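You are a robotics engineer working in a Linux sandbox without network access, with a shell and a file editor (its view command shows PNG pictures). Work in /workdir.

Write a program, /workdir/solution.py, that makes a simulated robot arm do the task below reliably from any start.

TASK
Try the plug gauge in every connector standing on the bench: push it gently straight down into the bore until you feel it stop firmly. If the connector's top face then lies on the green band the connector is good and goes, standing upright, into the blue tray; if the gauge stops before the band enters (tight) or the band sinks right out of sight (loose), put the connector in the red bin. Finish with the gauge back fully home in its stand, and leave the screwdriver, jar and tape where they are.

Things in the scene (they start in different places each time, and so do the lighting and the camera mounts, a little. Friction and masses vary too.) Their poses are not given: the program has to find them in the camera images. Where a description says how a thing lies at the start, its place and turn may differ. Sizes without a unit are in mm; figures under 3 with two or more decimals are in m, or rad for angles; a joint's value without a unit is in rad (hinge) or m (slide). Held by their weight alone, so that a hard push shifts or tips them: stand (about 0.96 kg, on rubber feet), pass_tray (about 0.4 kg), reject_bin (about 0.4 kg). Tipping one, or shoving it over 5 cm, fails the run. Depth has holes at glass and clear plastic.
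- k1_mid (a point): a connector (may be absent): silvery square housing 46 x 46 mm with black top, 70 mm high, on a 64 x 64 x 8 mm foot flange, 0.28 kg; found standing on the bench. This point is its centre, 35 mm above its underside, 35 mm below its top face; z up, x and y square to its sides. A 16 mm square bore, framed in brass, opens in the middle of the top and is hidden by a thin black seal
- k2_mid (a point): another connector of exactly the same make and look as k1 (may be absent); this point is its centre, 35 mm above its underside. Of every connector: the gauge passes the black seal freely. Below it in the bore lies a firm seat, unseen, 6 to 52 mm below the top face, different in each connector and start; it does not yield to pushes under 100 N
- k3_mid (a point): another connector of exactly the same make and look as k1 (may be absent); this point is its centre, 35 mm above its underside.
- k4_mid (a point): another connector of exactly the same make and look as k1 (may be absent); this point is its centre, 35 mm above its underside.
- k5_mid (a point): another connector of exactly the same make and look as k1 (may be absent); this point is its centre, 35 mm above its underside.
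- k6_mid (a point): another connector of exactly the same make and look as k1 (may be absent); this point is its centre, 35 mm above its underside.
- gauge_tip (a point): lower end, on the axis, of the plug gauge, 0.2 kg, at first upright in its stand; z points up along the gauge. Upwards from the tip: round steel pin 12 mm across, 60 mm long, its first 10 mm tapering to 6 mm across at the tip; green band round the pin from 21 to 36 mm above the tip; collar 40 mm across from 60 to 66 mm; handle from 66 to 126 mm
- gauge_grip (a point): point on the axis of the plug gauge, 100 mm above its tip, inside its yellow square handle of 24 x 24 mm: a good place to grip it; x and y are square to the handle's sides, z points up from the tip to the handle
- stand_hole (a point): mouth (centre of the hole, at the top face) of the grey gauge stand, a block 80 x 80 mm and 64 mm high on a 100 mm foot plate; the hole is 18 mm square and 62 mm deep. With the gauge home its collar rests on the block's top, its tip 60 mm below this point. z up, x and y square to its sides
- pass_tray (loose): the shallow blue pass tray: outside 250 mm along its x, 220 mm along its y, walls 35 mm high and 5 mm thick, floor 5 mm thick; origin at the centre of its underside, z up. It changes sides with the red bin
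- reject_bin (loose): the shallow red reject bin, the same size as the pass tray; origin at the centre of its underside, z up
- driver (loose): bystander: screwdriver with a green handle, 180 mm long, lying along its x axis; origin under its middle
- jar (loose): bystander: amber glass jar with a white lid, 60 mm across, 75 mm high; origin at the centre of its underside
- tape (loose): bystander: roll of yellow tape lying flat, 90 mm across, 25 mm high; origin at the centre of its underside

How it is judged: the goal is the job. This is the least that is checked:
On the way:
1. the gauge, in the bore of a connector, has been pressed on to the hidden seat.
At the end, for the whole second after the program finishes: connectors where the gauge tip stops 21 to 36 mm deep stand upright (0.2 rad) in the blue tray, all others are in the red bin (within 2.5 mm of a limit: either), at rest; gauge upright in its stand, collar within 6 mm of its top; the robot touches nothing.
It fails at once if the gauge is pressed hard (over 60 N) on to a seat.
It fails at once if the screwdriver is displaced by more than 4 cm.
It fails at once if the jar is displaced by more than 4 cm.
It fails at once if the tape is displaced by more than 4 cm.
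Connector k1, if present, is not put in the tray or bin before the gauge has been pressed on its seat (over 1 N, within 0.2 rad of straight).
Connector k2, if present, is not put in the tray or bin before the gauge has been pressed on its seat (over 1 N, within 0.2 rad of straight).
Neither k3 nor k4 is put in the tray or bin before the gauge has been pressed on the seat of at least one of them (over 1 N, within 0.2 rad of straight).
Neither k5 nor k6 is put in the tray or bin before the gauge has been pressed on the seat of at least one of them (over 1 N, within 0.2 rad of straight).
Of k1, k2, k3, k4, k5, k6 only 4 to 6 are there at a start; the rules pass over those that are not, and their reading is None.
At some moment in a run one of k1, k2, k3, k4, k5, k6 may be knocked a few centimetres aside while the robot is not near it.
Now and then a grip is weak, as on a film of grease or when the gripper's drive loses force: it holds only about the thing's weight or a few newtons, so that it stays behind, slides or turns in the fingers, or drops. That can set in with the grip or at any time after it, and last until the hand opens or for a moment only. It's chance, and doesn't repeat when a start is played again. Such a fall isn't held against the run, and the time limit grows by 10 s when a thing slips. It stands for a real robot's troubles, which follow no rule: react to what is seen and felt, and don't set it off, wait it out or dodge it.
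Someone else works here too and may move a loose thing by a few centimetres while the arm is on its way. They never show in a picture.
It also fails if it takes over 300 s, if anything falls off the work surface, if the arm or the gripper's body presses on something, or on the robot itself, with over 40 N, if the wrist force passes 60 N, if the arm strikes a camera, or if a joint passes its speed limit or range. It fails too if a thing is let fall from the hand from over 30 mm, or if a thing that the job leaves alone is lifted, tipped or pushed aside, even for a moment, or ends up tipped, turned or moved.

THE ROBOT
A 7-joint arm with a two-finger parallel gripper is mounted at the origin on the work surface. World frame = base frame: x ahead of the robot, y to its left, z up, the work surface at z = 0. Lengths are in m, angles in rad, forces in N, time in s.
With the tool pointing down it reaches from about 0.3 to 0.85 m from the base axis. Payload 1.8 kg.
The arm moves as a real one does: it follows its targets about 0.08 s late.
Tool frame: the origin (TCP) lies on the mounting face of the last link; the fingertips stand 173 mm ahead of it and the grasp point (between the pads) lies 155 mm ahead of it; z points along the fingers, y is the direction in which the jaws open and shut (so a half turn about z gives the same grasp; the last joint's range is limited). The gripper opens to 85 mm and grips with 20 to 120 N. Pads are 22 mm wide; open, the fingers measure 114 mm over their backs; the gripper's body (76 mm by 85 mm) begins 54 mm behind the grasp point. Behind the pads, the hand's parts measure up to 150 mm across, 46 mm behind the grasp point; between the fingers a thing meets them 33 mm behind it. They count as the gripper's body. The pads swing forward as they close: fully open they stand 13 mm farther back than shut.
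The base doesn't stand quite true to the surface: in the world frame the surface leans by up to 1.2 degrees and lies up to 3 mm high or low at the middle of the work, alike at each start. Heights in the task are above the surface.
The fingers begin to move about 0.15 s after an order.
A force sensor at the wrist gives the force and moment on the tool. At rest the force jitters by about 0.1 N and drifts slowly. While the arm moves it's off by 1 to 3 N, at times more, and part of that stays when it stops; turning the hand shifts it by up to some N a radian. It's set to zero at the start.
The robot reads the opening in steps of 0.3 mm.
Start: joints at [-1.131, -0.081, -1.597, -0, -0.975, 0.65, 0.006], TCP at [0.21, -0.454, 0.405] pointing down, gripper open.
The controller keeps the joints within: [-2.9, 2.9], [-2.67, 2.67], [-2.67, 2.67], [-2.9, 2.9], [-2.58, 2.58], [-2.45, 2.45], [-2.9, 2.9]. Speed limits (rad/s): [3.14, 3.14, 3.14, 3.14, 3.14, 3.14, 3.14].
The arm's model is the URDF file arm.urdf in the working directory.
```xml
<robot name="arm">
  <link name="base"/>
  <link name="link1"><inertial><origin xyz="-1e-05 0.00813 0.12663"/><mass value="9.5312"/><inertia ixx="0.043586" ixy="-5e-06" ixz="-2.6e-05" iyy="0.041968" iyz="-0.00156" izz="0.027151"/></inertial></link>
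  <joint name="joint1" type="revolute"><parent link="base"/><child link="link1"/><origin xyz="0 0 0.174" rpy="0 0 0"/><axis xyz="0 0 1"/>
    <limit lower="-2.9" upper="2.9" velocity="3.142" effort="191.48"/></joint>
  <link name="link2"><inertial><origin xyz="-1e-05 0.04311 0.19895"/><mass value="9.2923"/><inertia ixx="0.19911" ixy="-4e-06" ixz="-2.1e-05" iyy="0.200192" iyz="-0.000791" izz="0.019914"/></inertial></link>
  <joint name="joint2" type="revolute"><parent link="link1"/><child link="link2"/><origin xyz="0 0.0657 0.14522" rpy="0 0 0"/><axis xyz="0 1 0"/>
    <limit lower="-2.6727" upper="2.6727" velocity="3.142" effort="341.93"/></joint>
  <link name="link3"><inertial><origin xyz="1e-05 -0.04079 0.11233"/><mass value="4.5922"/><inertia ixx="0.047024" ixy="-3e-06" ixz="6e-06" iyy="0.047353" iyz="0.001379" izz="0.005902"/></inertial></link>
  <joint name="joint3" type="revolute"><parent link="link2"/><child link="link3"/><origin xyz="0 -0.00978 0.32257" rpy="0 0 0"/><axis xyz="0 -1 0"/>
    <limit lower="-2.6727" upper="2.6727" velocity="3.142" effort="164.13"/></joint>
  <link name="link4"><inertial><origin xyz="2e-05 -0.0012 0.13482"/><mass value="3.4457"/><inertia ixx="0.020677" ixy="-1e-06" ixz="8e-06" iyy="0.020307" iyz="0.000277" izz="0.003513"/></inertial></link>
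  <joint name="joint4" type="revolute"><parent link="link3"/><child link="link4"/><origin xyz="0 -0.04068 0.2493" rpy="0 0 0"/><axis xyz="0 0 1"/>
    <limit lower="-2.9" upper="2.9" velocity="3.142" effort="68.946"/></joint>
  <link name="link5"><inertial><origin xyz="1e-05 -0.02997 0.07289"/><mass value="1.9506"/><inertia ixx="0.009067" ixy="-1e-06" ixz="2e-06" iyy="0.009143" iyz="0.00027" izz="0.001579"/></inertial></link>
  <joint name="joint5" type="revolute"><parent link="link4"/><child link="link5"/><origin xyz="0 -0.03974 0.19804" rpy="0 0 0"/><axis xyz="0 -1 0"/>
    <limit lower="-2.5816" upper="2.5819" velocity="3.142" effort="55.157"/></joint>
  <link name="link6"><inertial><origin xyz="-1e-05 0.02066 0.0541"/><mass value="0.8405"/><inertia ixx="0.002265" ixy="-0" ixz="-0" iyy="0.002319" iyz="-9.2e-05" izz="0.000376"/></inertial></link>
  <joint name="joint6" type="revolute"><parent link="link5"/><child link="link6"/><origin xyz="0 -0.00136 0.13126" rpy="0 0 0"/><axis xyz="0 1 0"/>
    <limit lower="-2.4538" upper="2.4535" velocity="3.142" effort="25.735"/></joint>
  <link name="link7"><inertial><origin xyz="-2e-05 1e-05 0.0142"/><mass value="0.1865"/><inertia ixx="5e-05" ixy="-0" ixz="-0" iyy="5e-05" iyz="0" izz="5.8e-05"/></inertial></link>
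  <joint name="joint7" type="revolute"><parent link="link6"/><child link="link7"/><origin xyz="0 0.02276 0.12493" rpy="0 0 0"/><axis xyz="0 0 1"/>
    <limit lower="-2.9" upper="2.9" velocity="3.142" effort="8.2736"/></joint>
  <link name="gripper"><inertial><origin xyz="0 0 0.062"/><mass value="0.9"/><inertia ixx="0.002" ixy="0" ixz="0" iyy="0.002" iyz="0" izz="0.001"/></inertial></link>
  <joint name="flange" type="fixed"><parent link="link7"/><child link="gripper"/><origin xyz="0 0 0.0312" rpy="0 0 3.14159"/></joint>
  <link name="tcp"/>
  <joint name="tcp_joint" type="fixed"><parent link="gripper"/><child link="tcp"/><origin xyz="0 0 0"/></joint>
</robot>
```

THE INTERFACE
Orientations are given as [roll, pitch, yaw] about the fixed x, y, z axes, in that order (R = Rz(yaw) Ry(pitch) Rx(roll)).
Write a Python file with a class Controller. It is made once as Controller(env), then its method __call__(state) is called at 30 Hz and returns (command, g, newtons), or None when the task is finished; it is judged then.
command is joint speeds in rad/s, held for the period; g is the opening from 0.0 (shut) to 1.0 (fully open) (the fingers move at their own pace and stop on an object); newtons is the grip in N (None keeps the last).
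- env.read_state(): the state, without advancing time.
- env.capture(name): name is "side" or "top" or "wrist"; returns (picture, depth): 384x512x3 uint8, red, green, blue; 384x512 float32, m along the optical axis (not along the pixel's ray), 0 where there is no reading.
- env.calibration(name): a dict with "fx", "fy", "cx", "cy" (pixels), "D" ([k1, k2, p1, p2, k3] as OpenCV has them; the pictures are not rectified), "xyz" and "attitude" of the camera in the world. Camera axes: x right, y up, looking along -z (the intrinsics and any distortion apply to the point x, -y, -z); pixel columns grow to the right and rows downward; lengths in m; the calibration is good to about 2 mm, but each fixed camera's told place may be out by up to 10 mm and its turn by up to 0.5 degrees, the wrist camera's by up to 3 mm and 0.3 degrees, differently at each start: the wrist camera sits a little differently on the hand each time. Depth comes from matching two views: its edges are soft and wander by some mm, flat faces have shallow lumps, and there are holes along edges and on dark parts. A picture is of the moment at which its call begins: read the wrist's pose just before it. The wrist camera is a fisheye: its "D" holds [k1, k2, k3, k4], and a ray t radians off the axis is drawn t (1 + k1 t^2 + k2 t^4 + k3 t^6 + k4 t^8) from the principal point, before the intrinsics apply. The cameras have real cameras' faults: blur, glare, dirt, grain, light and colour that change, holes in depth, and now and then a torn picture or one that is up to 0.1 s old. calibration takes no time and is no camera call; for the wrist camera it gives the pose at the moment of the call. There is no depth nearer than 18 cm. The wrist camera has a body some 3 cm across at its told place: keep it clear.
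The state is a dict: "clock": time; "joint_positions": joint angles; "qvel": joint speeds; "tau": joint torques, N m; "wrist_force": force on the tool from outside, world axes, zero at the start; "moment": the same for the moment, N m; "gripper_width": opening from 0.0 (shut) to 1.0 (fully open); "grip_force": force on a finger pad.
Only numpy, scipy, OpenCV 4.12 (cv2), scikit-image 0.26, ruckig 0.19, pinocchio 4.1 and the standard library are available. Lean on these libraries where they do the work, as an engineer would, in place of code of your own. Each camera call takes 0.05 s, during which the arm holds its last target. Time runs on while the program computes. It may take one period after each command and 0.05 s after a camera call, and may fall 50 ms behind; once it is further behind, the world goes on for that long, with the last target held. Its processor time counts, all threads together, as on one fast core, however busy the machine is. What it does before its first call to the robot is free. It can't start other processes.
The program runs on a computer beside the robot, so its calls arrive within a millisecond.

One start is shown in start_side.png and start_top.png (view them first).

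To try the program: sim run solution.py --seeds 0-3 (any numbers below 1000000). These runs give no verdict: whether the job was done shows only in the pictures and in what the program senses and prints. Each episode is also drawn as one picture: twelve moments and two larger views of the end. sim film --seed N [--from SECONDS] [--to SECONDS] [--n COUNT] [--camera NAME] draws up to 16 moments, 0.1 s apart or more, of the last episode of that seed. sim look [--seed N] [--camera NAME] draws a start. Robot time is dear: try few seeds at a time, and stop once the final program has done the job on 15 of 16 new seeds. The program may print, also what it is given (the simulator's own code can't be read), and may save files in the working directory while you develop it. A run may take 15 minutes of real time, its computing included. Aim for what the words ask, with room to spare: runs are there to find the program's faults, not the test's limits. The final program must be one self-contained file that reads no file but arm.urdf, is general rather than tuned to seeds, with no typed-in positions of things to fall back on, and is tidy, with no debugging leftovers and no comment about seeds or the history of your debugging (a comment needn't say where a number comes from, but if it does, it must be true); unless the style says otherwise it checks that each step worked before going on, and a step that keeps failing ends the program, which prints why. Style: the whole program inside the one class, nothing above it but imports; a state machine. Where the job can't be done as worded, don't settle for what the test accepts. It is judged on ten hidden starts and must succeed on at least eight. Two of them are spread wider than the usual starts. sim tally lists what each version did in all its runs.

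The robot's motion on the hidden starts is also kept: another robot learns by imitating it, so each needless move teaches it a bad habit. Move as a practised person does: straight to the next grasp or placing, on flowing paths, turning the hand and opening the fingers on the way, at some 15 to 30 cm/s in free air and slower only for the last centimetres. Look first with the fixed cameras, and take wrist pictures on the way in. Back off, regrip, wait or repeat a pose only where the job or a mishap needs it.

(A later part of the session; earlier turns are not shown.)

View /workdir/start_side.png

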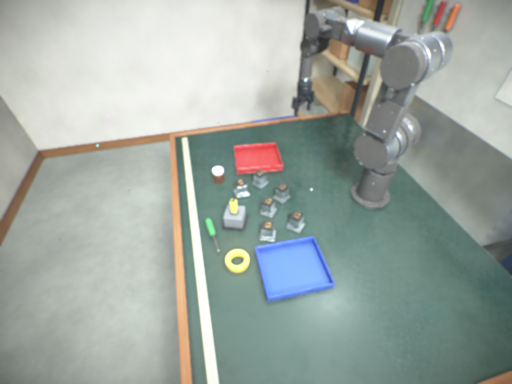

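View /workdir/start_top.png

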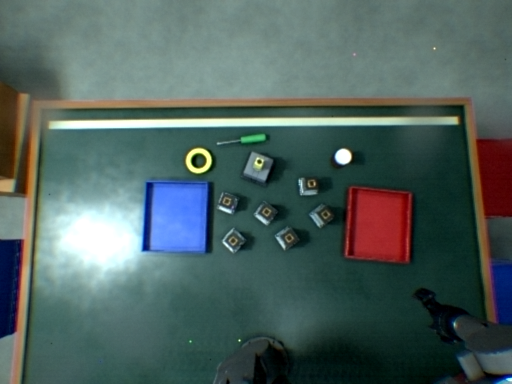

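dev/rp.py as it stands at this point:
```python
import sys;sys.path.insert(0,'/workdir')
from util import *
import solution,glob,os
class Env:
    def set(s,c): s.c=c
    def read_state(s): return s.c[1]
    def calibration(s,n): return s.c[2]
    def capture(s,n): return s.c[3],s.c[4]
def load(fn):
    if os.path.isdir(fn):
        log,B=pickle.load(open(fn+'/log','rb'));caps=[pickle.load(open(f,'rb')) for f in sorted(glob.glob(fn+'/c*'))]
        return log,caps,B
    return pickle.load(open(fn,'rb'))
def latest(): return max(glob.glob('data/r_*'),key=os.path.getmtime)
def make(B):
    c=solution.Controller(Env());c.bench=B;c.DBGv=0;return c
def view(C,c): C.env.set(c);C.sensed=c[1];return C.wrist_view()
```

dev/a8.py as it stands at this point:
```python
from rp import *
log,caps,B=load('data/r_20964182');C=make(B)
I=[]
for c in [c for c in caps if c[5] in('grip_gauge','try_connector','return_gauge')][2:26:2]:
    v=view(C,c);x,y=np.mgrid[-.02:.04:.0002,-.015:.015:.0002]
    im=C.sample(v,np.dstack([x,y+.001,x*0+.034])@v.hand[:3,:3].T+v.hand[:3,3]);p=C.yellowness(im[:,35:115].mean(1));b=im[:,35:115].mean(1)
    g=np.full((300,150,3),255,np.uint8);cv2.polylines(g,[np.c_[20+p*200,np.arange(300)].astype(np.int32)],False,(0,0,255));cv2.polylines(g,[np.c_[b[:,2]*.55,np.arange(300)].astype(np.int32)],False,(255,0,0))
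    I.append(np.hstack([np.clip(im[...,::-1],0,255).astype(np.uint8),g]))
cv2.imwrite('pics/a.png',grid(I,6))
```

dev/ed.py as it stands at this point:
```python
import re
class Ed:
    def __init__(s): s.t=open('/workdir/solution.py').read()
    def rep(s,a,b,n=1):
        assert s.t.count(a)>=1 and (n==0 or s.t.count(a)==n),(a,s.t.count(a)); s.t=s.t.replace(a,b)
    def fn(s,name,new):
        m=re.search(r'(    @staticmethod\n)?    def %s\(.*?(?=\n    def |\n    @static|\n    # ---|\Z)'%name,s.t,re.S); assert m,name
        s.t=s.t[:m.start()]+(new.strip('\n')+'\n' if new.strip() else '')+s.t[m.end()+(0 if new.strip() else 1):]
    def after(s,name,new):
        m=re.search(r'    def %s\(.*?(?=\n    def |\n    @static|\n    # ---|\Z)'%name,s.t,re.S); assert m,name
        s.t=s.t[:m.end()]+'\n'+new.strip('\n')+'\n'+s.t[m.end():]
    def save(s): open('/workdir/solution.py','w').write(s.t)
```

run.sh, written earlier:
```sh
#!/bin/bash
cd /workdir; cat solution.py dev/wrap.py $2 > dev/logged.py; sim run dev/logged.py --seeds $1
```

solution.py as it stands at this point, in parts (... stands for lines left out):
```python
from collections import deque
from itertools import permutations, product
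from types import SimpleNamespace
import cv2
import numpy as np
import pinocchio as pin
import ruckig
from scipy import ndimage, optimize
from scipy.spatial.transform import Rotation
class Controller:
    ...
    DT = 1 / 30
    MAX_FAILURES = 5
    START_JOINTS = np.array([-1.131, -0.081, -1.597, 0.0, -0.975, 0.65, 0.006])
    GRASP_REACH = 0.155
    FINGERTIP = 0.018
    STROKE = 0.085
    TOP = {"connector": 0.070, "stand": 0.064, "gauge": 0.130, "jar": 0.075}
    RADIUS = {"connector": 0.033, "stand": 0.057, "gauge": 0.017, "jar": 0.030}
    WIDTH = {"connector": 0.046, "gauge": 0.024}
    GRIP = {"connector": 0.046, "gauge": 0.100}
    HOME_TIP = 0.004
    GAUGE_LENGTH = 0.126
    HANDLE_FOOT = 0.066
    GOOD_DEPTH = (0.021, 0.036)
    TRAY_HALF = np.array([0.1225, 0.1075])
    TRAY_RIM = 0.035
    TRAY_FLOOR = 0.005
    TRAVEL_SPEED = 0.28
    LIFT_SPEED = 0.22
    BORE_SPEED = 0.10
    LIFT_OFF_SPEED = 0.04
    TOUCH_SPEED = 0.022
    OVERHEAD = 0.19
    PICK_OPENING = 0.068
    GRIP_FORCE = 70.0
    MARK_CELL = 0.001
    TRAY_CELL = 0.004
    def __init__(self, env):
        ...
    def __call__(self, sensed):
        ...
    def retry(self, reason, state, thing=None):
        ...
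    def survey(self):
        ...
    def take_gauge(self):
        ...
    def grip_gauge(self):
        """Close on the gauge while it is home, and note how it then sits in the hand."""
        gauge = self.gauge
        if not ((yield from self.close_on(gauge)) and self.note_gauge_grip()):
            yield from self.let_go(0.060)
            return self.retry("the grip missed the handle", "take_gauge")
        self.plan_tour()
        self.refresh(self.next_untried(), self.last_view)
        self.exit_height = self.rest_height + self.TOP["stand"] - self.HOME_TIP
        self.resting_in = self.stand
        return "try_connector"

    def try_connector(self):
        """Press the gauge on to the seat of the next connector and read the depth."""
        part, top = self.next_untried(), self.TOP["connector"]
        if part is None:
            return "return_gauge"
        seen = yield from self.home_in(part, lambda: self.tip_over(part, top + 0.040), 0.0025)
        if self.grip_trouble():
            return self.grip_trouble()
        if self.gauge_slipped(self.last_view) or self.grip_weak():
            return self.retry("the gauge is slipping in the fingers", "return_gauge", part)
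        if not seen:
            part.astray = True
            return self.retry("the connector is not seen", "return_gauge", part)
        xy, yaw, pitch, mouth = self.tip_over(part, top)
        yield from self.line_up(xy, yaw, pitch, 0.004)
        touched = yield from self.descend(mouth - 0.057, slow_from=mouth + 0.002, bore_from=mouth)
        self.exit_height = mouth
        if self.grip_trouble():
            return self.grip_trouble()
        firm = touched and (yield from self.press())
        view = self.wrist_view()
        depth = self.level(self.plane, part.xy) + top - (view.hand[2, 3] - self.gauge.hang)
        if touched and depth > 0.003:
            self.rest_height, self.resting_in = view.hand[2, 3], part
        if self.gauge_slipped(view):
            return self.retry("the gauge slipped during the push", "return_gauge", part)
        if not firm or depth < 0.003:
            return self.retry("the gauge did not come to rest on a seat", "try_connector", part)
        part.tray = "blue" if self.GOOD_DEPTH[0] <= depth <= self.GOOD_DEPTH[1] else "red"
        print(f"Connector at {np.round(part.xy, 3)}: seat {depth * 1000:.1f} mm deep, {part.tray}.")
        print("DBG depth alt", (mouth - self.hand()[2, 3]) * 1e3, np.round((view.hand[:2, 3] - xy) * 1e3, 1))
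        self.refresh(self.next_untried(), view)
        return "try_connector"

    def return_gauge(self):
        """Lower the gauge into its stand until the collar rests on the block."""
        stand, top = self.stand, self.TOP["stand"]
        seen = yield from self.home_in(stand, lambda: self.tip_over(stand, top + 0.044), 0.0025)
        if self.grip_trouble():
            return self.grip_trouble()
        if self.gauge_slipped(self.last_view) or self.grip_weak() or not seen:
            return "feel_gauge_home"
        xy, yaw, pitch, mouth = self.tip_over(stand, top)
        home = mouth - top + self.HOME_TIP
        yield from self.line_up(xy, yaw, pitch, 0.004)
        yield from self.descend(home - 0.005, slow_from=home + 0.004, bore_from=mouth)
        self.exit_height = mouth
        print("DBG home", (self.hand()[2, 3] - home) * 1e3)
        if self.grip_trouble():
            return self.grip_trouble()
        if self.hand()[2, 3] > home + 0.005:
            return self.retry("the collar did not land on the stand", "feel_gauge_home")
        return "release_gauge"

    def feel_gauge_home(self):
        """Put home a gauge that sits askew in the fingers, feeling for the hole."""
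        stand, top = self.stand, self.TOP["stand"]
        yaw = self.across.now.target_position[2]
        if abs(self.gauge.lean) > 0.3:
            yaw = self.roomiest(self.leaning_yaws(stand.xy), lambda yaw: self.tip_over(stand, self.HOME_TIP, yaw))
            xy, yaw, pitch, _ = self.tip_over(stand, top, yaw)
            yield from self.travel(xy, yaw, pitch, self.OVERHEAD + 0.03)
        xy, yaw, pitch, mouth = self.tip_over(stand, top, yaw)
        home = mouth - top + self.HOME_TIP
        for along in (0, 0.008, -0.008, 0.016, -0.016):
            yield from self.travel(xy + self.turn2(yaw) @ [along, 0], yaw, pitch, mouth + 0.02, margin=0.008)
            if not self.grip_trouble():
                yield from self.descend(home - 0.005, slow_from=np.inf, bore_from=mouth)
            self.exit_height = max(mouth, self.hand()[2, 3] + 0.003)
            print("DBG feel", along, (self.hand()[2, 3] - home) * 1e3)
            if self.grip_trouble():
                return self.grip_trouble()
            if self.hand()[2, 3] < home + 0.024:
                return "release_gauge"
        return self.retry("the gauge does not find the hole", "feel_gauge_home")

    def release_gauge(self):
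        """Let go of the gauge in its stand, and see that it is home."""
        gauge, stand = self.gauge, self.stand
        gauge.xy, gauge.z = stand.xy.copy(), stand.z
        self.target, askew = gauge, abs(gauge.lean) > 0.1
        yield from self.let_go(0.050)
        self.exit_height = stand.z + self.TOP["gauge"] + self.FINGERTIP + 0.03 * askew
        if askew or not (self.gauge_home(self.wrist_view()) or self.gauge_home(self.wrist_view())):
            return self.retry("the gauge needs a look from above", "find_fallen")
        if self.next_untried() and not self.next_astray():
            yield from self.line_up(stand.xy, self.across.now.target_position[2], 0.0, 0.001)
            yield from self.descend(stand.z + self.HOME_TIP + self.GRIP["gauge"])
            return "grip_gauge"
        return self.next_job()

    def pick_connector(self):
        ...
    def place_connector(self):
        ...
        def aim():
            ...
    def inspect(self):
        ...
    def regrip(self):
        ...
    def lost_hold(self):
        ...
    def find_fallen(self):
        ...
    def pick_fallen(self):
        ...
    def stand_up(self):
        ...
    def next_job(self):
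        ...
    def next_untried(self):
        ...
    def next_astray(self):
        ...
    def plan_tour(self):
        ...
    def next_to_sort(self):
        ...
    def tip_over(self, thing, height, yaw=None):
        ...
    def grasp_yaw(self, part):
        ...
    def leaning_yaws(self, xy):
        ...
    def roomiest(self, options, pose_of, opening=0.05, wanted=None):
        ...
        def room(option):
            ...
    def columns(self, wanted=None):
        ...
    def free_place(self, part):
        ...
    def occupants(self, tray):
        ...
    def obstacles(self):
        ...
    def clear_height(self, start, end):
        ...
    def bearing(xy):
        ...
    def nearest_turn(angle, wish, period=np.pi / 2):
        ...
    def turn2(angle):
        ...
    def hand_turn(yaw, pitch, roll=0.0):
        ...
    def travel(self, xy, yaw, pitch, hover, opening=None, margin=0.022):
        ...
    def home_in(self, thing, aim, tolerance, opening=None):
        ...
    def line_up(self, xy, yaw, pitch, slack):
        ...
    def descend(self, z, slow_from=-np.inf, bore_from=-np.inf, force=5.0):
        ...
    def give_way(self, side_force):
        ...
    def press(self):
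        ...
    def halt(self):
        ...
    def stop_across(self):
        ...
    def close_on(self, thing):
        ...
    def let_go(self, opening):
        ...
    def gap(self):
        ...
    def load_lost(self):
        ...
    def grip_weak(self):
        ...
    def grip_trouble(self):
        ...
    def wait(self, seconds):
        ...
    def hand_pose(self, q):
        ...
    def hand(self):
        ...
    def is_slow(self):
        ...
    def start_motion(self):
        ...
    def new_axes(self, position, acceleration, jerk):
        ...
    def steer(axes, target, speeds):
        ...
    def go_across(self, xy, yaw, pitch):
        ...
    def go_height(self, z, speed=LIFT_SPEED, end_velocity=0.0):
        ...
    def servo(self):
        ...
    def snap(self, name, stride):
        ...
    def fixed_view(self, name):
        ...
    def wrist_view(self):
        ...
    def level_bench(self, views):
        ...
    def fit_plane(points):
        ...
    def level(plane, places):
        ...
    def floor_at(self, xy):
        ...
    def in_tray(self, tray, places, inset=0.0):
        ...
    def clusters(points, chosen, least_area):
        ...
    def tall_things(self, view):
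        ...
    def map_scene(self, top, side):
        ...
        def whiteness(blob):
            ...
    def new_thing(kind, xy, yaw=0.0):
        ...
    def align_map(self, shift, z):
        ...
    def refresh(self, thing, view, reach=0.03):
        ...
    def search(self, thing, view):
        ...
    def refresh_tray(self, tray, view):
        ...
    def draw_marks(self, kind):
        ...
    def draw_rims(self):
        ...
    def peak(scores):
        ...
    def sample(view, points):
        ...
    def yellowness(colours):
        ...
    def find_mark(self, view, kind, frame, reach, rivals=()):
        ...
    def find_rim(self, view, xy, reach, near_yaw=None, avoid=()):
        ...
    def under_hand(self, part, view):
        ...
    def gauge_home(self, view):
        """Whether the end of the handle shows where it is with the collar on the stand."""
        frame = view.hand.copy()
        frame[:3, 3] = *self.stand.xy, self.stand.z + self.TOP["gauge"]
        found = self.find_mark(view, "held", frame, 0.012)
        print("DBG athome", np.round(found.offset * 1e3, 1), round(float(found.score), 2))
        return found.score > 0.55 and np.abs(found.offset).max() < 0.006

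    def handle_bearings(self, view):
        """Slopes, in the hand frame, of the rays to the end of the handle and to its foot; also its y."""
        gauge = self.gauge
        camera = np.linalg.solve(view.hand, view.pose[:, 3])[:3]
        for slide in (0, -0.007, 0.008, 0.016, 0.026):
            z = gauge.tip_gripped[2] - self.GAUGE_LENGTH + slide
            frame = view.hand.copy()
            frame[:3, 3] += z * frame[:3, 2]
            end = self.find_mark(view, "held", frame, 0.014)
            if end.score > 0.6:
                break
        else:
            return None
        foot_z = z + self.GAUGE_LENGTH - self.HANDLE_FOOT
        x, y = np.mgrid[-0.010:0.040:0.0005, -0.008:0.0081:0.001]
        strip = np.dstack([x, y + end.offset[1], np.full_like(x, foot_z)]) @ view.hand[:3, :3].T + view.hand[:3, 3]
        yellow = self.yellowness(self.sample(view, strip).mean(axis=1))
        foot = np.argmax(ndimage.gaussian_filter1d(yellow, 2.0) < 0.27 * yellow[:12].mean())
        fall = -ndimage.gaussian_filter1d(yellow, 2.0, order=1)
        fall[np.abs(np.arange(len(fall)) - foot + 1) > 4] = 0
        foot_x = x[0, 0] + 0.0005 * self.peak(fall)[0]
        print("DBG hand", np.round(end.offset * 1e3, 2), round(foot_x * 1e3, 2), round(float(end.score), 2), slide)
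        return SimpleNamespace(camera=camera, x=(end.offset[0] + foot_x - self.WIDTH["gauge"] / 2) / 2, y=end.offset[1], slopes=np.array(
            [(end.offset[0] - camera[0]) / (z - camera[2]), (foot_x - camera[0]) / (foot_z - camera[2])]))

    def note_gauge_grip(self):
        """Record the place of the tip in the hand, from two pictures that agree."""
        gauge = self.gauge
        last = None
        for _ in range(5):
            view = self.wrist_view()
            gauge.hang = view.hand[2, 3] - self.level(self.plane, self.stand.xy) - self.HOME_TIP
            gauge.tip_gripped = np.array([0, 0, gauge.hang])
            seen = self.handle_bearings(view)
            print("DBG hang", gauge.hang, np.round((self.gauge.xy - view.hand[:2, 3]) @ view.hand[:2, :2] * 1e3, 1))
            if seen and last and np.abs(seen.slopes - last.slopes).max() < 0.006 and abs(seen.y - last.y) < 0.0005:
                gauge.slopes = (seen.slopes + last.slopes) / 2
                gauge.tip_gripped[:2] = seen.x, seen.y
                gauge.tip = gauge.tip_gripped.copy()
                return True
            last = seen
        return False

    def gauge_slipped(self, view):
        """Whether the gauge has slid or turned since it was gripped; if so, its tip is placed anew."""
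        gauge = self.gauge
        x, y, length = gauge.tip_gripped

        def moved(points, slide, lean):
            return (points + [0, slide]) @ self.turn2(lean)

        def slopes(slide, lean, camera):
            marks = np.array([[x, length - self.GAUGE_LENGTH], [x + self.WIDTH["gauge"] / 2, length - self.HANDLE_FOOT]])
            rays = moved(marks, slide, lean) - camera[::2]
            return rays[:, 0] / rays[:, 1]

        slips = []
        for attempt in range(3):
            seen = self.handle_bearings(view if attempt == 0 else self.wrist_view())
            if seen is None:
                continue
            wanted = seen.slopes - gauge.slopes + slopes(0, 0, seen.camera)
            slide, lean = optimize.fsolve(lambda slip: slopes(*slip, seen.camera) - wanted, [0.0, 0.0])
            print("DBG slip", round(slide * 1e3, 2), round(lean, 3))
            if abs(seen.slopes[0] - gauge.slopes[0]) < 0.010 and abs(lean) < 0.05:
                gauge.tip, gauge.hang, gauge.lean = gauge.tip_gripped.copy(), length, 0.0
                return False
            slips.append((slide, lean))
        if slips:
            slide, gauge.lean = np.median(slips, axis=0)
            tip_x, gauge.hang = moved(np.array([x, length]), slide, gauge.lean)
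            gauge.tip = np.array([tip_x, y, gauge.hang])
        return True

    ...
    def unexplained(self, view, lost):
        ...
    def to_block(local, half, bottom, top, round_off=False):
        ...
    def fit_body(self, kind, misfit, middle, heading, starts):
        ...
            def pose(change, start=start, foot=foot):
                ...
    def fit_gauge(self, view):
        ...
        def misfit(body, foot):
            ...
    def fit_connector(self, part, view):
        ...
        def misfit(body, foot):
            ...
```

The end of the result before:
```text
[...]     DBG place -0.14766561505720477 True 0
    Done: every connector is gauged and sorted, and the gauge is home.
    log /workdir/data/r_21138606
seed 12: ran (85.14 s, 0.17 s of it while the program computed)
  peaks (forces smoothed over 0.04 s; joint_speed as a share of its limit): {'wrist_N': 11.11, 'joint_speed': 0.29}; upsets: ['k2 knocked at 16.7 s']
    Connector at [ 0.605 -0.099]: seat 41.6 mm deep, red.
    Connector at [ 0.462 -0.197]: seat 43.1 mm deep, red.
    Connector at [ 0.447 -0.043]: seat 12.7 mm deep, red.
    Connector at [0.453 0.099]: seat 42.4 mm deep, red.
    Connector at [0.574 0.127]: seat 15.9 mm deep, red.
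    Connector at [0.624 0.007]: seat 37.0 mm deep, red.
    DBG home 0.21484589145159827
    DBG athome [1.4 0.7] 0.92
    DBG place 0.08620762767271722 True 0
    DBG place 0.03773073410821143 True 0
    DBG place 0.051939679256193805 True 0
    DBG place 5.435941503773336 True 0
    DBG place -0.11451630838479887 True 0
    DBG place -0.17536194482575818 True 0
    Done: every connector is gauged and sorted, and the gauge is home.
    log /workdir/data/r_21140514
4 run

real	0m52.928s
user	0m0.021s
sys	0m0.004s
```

```bash
cd /workdir; awk '/^seed 10:/,/^seed 11/' out1.txt | grep -B14 -A14 "slipped during"; awk '/^seed 12:/,0' out1.txt | grep -B12 -A8 "place 5.4"; cat > dev/a8.py <<'E'
from rp import *
I=[]
for fn,sl in [('data/r_20904868',slice(0,12,2)),('data/r_21139476',slice(7,13))]:
  log,caps,B=load(fn);C=make(B)
  for c in [c for c in caps if c[5] in('grip_gauge','try_connector','return_gauge')][sl]:
    v=view(C,c);x,y=np.mgrid[-.08:.04:.0003,-.0225:.0224:.0003]
    im=C.sample(v,np.dstack([x,y+.001,x*0+.034])@v.hand[:3,:3].T+v.hand[:3,3]);p=C.yellowness(im[:,50:100].mean(1));b=im[:,35:115].mean(1)
    g=np.full((400,150,3),255,np.uint8);cv2.polylines(g,[np.c_[20+p*200,np.arange(400)].astype(np.int32)],False,(0,0,255));cv2.polylines(g,[np.c_[b[:,2]*.55,np.arange(400)].astype(np.int32)],False,(255,0,0));cv2.line(g,(20,0),(20,400),(0,0,0))
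    I.append(np.hstack([np.clip(im[...,::-1],0,255).astype(np.uint8),g]))
cv2.imwrite('pics/a.png',grid(I,6))
E
python dev/a8.py; ls pics | tail -5
```

View /workdir/pics/a.png

```text
    DBG depth alt 36.31492786722665 [0.1 0.3]
    DBG 18.8 connector [-3.9 -5.5] -0.3 0.63 0.86 [ 0.018 -0.042 -0.05 ]
    DBG 20.6 connector [ 26.  -17.7] 0.9 0.68 0.36 [-0.044 -0.027 -0.076]
    DBG 20.6 connector [40.6 -6.4] 1.1 0.63 0.79 [-0.044 -0.027 -0.076]
    DBG 21.2 connector [0.2 0.2] -0.0 0.64 0.75 [ 0.054 -0.007 -0.002]
    DBG hand [-3.33 -1.73] 9.17 0.92 0
    DBG slip -0.76 0.001
    DBG press [-1.4  0.7  9.3]
    DBG hand [-2.95 -1.68] 15.17 0.96 0
    DBG slip 3.23 0.144
    DBG hand [-2.96 -1.7 ] 15.37 0.95 0
    DBG slip 3.32 0.149
    DBG hand [-2.95 -1.7 ] 15.36 0.95 0
    DBG slip 3.32 0.149
    23.1 s, try_connector: the gauge slipped during the push
    DBG 25.3 stand [-2.  0.] 1.3 1.26 0.98 [ 0.038  0.013 -0.048]
    DBG hand [-2.76 -1.61] 9.2 0.95 0
    DBG slip -0.29 -0.006
    DBG home -0.21734487827154703
    DBG athome [0.8 0.1] 0.92
    DBG hand [ 1.23 -1.6 ] 12.83 0.93 0
    DBG hang 0.09930118541027493 [ 0.5 -0.1]
    DBG hand [ 1.29 -1.6 ] 12.86 0.93 0
    DBG hang 0.09922267835198127 [ 0.5 -0.1]
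    DBG 28.0 connector [-24.8  28. ] -1.8 0.45 0.36 [ 0.038  0.013 -0.048]
    DBG 30.6 connector [-0.7  0.4] -0.0 0.64 0.85 [-0.047  0.015 -0.077]
    DBG hand [ 1.08 -1.59] 12.88 0.94 0
    DBG slip -0.17 0.003
    DBG press [-1.1  0.2  8.4]
    DBG 52.1 connector [-1.3  0.7] 0.3 0.65 0.91 [-0.02   0.025 -0.068]
    DBG 55.8 tray [-0.1  0.7] 0.06 0.28
    DBG 55.8 connector [ 1.9 -0.9] 0.9 0.05 0.9 [ 0.023 -0.019  0.003]
    DBG 55.8 connector [ 0.8 -0.4] 0.8 0.07 0.92 [ 0.023 -0.019  0.003]
    DBG under [-1.   0.2] 0.94
    DBG place 0.051939679256193805 True 0
    DBG 59.8 connector [-0.1 -0.6] 0.2 0.67 0.92 [-0.044  0.015 -0.065]
    DBG 63.7 tray [-0.6 -0.3] 0.05 0.15
    DBG 63.7 connector [-0.3 -0.3] -0.7 0.05 0.9 [ 0.026 -0.027  0.011]
    DBG 63.7 connector [ 0.3 -0.5] -0.5 0.06 0.88 [ 0.026 -0.027  0.011]
    DBG 63.7 connector [-0.3  1.5] -0.6 0.07 0.64 [ 0.026 -0.027  0.011]
    DBG under [ 2.9 -0.1] 0.82
    DBG place 5.435941503773336 True 0
    DBG under [-0.8  0.5] 0.92
    DBG 67.8 connector [-0.  -0.7] 0.2 0.78 0.91 [-0.016 -0.009 -0.053]
    DBG 72.5 tray [-0. -0.] 0.05 0.26
    DBG 72.5 connector [ 0.8 -0.2] 1.2 0.06 0.89 [ 0.022 -0.036  0.011]
    DBG 72.5 connector [ 0.7 -0.5] 0.9 0.06 0.9 [ 0.022 -0.036  0.011]
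    DBG 72.5 connector [ 2. -1.] 1.0 0.07 0.9 [ 0.022 -0.036  0.011]
    DBG 72.5 connector [ 0.7 -1.9] 1.1 0.07 0.91 [ 0.022 -0.036  0.011]
    DBG under [-0.5  0.3] 0.93
film_5_0.png
film_6_0.png
film_7_0.png
part_0_0.png
t.png
```

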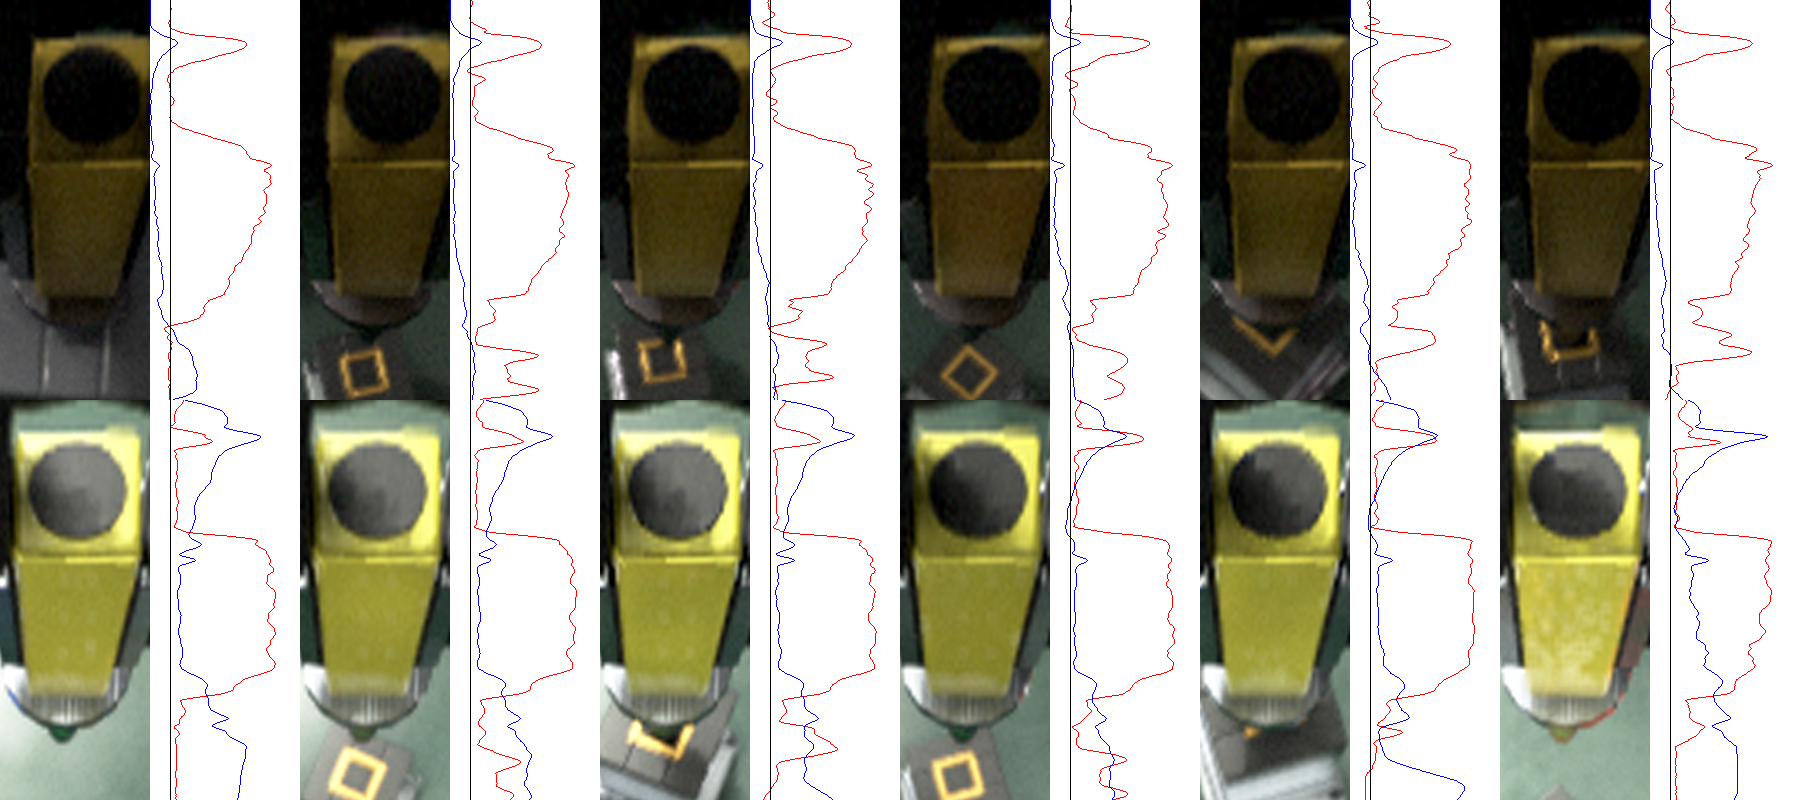

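```bash
cd /workdir; cat > dev/e6.py <<'E'
from ed import *
e=Ed()
e.fn('handle_bearings','''
    def handle_end(self, view, grip_height):
        """Where the end of the held handle shows in the plane it has when gripped so high, or None."""
        camera = np.linalg.solve(view.hand, view.pose[:, 3])[:3]
        end = grip_height - self.GAUGE_LENGTH
        for slide in (0, -0.007, 0.008, 0.016, 0.026):
            frame = view.hand.copy()
            frame[:3, 3] += (end + slide) * frame[:3, 2]
            found = self.find_mark(view, "held", frame, 0.014)
            if found.score > 0.6:
                print("DBG hand", np.round(found.offset * 1e3, 2), round(float(found.score), 2), slide)
                xy = camera[:2] + (found.offset - camera[:2]) * (end - camera[2]) / (end + slide - camera[2])
                return SimpleNamespace(xy=xy, slide_per_shift=(end - camera[2]) / (camera[0] - xy[0]))
        return None
''')
e.fn('note_gauge_grip','''
    def note_gauge_grip(self):
        """Record the place of the tip in the hand, from two pictures that agree."""
        gauge, last = self.gauge, None
        for _ in range(5):
            view = self.wrist_view()
            gauge.hang = view.hand[2, 3] - self.level(self.plane, self.stand.xy) - self.HOME_TIP
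            seen = self.handle_end(view, gauge.hang)
            if seen and last and np.abs(seen.xy - last.xy).max() < 0.0005:
                gauge.end = (seen.xy + last.xy) / 2
                aimed = (gauge.xy - view.hand[:2, 3]) @ view.hand[:2, 0]
                gauge.tip = gauge.tip_gripped = np.array([(gauge.end[0] + aimed) / 2, gauge.end[1], gauge.hang])
                print("DBG hang", gauge.tip, aimed)
                return True
            last = seen
        return False
''')
e.fn('gauge_slipped','''
    def gauge_slipped(self, view):
        """Whether the gauge has moved since it was gripped; if so, it is taken to have slid."""
        gauge, slides = self.gauge, []
        for attempt in range(3):
            seen = self.handle_end(view if attempt == 0 else self.wrist_view(), gauge.tip_gripped[2])
            if seen:
                slides.append((seen.xy[0] - gauge.end[0]) * seen.slide_per_shift)
                print("DBG slip", round(slides[-1] * 1e3, 2))
                if abs(slides[-1]) < 0.0013:
                    gauge.tip, gauge.hang = gauge.tip_gripped, gauge.tip_gripped[2]
                    return False
        gauge.tip = gauge.tip_gripped + [0, 0, np.median(slides) if slides else 0.03]
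        gauge.hang = gauge.tip[2]
        return True
''')
e.fn('feel_gauge_home','''
    def feel_gauge_home(self):
        """Put home a gauge that has moved in the fingers, trying out how far it may have turned."""
        gauge, stand, top = self.gauge, self.stand, self.TOP["stand"]
        yaw, tip, lean = self.across.now.target_position[2], gauge.tip, gauge.lean
        if abs(lean) > 0.3:
            yaw = self.roomiest(self.leaning_yaws(stand.xy), lambda yaw: self.tip_over(stand, self.HOME_TIP, yaw))
            yield from self.travel(*self.tip_over(stand, top, yaw)[:3], self.OVERHEAD + 0.03)
        for turn in (0, 0.08, -0.08, 0.16, -0.16):
            gauge.tip, gauge.lean = pin.rpy.rotate("y", turn) @ tip, lean + turn
            xy, yaw, pitch, mouth = self.tip_over(stand, top, yaw)
            home = mouth - top + self.HOME_TIP
            yield from self.travel(xy, yaw, pitch, mouth + 0.02, margin=0.008)
            if not self.grip_trouble():
                yield from self.descend(home - 0.015, slow_from=np.inf, bore_from=mouth)
            self.exit_height = max(mouth, self.hand()[2, 3] + 0.003)
            print("DBG feel", turn, (self.hand()[2, 3] - home) * 1e3)
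            if self.grip_trouble():
                return self.grip_trouble()
            if self.hand()[2, 3] < home + 0.024:
                return "release_gauge"
        gauge.tip, gauge.lean = tip, lean
        yield from self.home_in(stand, lambda: self.tip_over(stand, top + 0.06), 0.0025)
        return self.retry("the gauge does not find the hole", "feel_gauge_home")
''')
e.rep('''        gauge.xy, gauge.z = stand.xy.copy(), stand.z
        self.target, askew''','''        gauge.xy, gauge.z = self.hand()[:2] @ np.r_[gauge.tip, 1], stand.z
        self.target, askew''')
e.rep('''            yield from self.line_up(stand.xy, self.across.now.target_position[2], 0.0, 0.001)
''','''            yield from self.line_up(gauge.xy, self.across.now.target_position[2], 0.0, 0.002)
''')
e.save()
E
python dev/e6.py; cat > dev/drop_g.py <<'E'
_B2=Controller
class Controller(_B2):
    _n=0;_t=0
    def __call__(s,st):
        r=super().__call__(st)
        if r and s.held is not None and s.held is s.gauge and s.state=='try_connector' and s.rest_height is None and s._n<1:
            s._t+=1
            if s._t>14: s._n+=1; s._k=8
        if r and getattr(s,'_k',0)>0: s._k-=1; r=(r[0],.38,r[2])
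        if r and s._n and s.state=='grip_gauge': s._dump(); return None
        return r
E
touch dev/verbose; dev/run.sh 0-3 dev/drop_g.py > out1.txt;  grep -vE "DBG (hand|hang|slip|tray|\[|[0-9.]+ conn)" out1.txt | cut -c1-200
```

```text
seed 0: stopped at 20.66 s: joint 3 passed its speed limit (20.66 s, 0.15 s of it while the program computed)
  peaks (forces smoothed over 0.04 s; joint_speed as a share of its limit): {'wrist_N': 53.53, 'joint_speed': 1.12}
  printed:
    0.0 take_gauge
    DBG 3.0 gauge [-6.5  1.7] 1.5 1.41 0.66 [ 0.037  0.019 -0.039]
    3.8 grip_gauge
    4.4 try_connector
    6.5 s, try_connector: the gauge is slipping in the fingers
    6.5 return_gauge
    6.7 lost_hold
    6.9 s, lost_hold: the gauge slid out of the fingers
    6.9 find_fallen
    DBG fit 0 0.8 77 [0.03 0.87 0.49] 0.002675493602083975 32
    DBG fit 0 1.6 9 [0.05 1.   0.01] 0.0006130292723007958 32
    DBG fit 3.1 0.8 13 [-0.08 -1.   -0.  ] 0.0005866491812993773 32
    DBG fit 3.1 1.6 9 [-0.05 -1.   -0.01] 0.0006130251144237289 32
    DBG fallen [[0.019, 0.998, -0.054, 0.935], [0.011, -0.054, -0.998, 0.001], [-1.0, 0.019, -0.012, 0.003]] -0.10190285190083154
    8.8 pick_fallen
    10.7 s, pick_fallen: the hand bumped into something; going higher
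    10.8 s, pick_fallen: the hand bumped into something; going higher
    10.9 s, pick_fallen: the hand bumped into something; going higher
    11.0 s, pick_fallen: the hand bumped into something; going higher
    11.1 s, pick_fallen: the hand bumped into something; going higher
    11.2 s, pick_fallen: the hand bumped into something; going higher
    11.3 s, pick_fallen: the hand bumped into something; going higher
    11.4 s, pick_fallen: the hand bumped into something; going higher
    11.5 s, pick_fallen: the hand bumped into something; going higher
    11.5 s, pick_fallen: the hand bumped into something; going higher
    11.6 s, pick_fallen: the hand bumped into something; going higher
    14.5 s, pick_fallen: the hand bumped into something; going higher
    15.4 s, pick_fallen: the hand bumped into something; going higher
    16.0 s, pick_fallen: the hand bumped into something; going higher
    16.6 s, pick_fallen: the hand bumped into something; going higher
    17.2 s, pick_fallen: the hand bumped into something; going higher
    17.7 s, pick_fallen: the hand bumped into something; going higher
seed 1: ran (30.15 s, 0.15 s of it while the program computed)
  peaks (forces smoothed over 0.04 s; joint_speed as a share of its limit): {'wrist_N': 6.55, 'joint_speed': 0.42}
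  printed:
    0.0 take_gauge
    DBG 3.2 gauge [  4.2 -11.2] 4.1 0.07 0.84 [ 0.039  0.034 -0.046]
    4.5 grip_gauge
    5.0 try_connector
    7.1 lost_hold
    7.4 s, lost_hold: the gauge slid out of the fingers
    7.4 find_fallen
    DBG fit 0 0.8 66 [-0.96 -0.25 -0.13] 0.0006892762748055142 149
    DBG fit 0 1.6 66 [-0.96 -0.25 -0.13] 0.0006648329249520765 149
    DBG fit 3.1 0.8 404 [0.95 0.27 0.16] 0.0013206226229442106 149
    DBG fit 3.1 1.6 404 [0.95 0.27 0.16] 0.0013205960172035253 149
    DBG fallen [[0.108, 0.259, -0.96, 0.54], [0.084, -0.964, -0.251, 0.096], [-0.991, -0.054, -0.125, 0.018]] -0.0848088573412606
    8.5 pick_fallen
    13.0 feel_gauge_home
    DBG feel 0 62.12059314625068
    DBG feel 0.08 3.4988009948960093
    23.4 release_gauge
    23.6 s, release_gauge: the gauge needs a look from above
    23.6 find_fallen
    DBG fit 0 0.0 44 [-0.05  0.07  1.  ] 0.0005651148036595471 102
    DBG fit 0 0.5 44 [-0.03  0.06  1.  ] 0.0005591385163173108 102
    DBG fit 3.1 0.0 44 [-0.05  0.07  1.  ] 0.0005651148031119435 102
    DBG fit 3.1 0.5 44 [-0.06  0.08  1.  ] 0.0005397609023861149 102
    DBG fallen [[-0.466, -0.883, -0.051, 0.708], [0.881, -0.469, 0.065, 0.06], [-0.081, -0.014, 0.997, 0.11]] 0.005572777379427946
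    27.0 take_gauge
    DBG 27.9 gauge [-0.9  2.6] -0.1 0.55 0.85 [0.01  0.028 0.006]
    28.9 grip_gauge
    log /workdir/data/r_21206501
seed 2: ran (28.92 s, 0.16 s of it while the program computed)
  peaks (forces smoothed over 0.04 s; joint_speed as a share of its limit): {'wrist_N': 6.56, 'joint_speed': 0.7}
  printed:
    0.0 take_gauge
    DBG 3.1 gauge [-7.2 -4. ] 1.0 0.06 0.81 [ 0.025  0.011 -0.047]
    4.0 grip_gauge
    4.5 try_connector
    6.6 lost_hold
    6.9 s, lost_hold: the gauge slid out of the fingers
    6.9 find_fallen
    DBG fit 0 0.8 563 [-0.11 -0.98  0.14] 0.001488500428246298 169
    DBG fit 0 1.6 563 [-0.11 -0.98  0.14] 0.0014885020681979898 169
    DBG fit 3.1 0.8 162 [ 0.07  0.99 -0.11] 0.0006656801980220364 169
    DBG fit 3.1 1.6 162 [ 0.07  0.99 -0.11] 0.0006397489195866125 169
    DBG fallen [[-0.002, -0.998, 0.067, 0.727], [-0.113, 0.066, 0.991, 0.19], [-0.994, -0.006, -0.112, 0.016]] -0.0848279962717121
    8.1 pick_fallen
    13.2 feel_gauge_home
    DBG feel 0 -2.1177562521475233
    22.5 release_gauge
    22.7 s, release_gauge: the gauge needs a look from above
    22.7 find_fallen
    DBG fit 0 0.0 44 [0.   0.06 1.  ] 0.0004310151709761914 100
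    DBG fit 0 0.5 44 [0.   0.06 1.  ] 0.00043101514640880856 100
    DBG fit 3.1 0.0 44 [0.   0.06 1.  ] 0.0004310151709761914 100
    DBG fit 3.1 0.5 44 [0.04 0.02 1.  ] 0.0004613078829093257 100
    DBG fallen [[-0.723, -0.691, 0.004, 0.694], [0.69, -0.722, 0.056, -0.013], [-0.036, 0.043, 0.998, 0.105]] 0.004125332882348034
    26.0 take_gauge
    DBG 26.7 gauge [ 1.  -0.8] -0.2 0.85 0.84 [ 0.05  -0.009  0.016]
    27.6 grip_gauge
    log /workdir/data/r_21206178
seed 3: ran (27.96 s, 0.16 s of it while the program computed)
  peaks (forces smoothed over 0.04 s; joint_speed as a share of its limit): {'wrist_N': 4.02, 'joint_speed': 0.4}; upsets: ['k1 was moved 25 mm at 0.9 s']
  printed:
    0.0 take_gauge
    DBG 2.8 gauge [1.4 5.7] -6.1 0.3 0.77 [ 0.038  0.021 -0.04 ]
    3.7 grip_gauge
    4.2 try_connector
    6.3 lost_hold
    6.6 s, lost_hold: the gauge slid out of the fingers
    6.6 find_fallen
    DBG fit 0 0.8 306 [-0.84 -0.55  0.02] 0.0019954526314963925 140
    DBG fit 0 1.6 68 [-0.83 -0.55 -0.12] 0.0006256927145842535 140
    DBG fit 3.1 0.8 370 [0.82 0.56 0.16] 0.0012999894941719903 140
    DBG fit 3.1 1.6 370 [0.82 0.56 0.16] 0.0012996750707097828 140
    DBG fallen [[0.126, 0.55, -0.825, 0.49], [0.035, -0.834, -0.55, -0.218], [-0.991, 0.04, -0.125, 0.008]] -0.08460910674413638
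    7.8 pick_fallen
    12.3 feel_gauge_home
    DBG feel 0 -1.066706843422971
    21.2 release_gauge
    21.4 s, release_gauge: the gauge needs a look from above
    21.4 find_fallen
    DBG fit 0 0.0 34 [-0.04 -0.02  1.  ] 0.0006493624767419295 90
    DBG fit 0 0.5 35 [-0.03 -0.04  1.  ] 0.0006095986345023736 90
    DBG fit 3.1 0.0 34 [-0.04 -0.02  1.  ] 0.0006493624736307263 90
    DBG fit 3.1 0.5 37 [-0.03 -0.04  1.  ] 0.0006524245449159548 90
    DBG fallen [[0.914, -0.403, -0.036, 0.641], [0.403, 0.915, -0.024, -0.039], [0.043, 0.007, 0.999, 0.099]] 0.005287626425412458
    24.8 take_gauge
    DBG 25.7 gauge [-1.2  0.1] -0.0 0.46 0.75 [ 0.011  0.026 -0.   ]
    26.7 grip_gauge
    log /workdir/data/r_21205678
seed 0 drawn, picture: /workdir/pics/film_26_0.png
seed 1 drawn, picture: /workdir/pics/film_26_1.png
seed 2 drawn, picture: /workdir/pics/film_26_2.png
seed 3 drawn, picture: /workdir/pics/film_26_3.png
4 run
```

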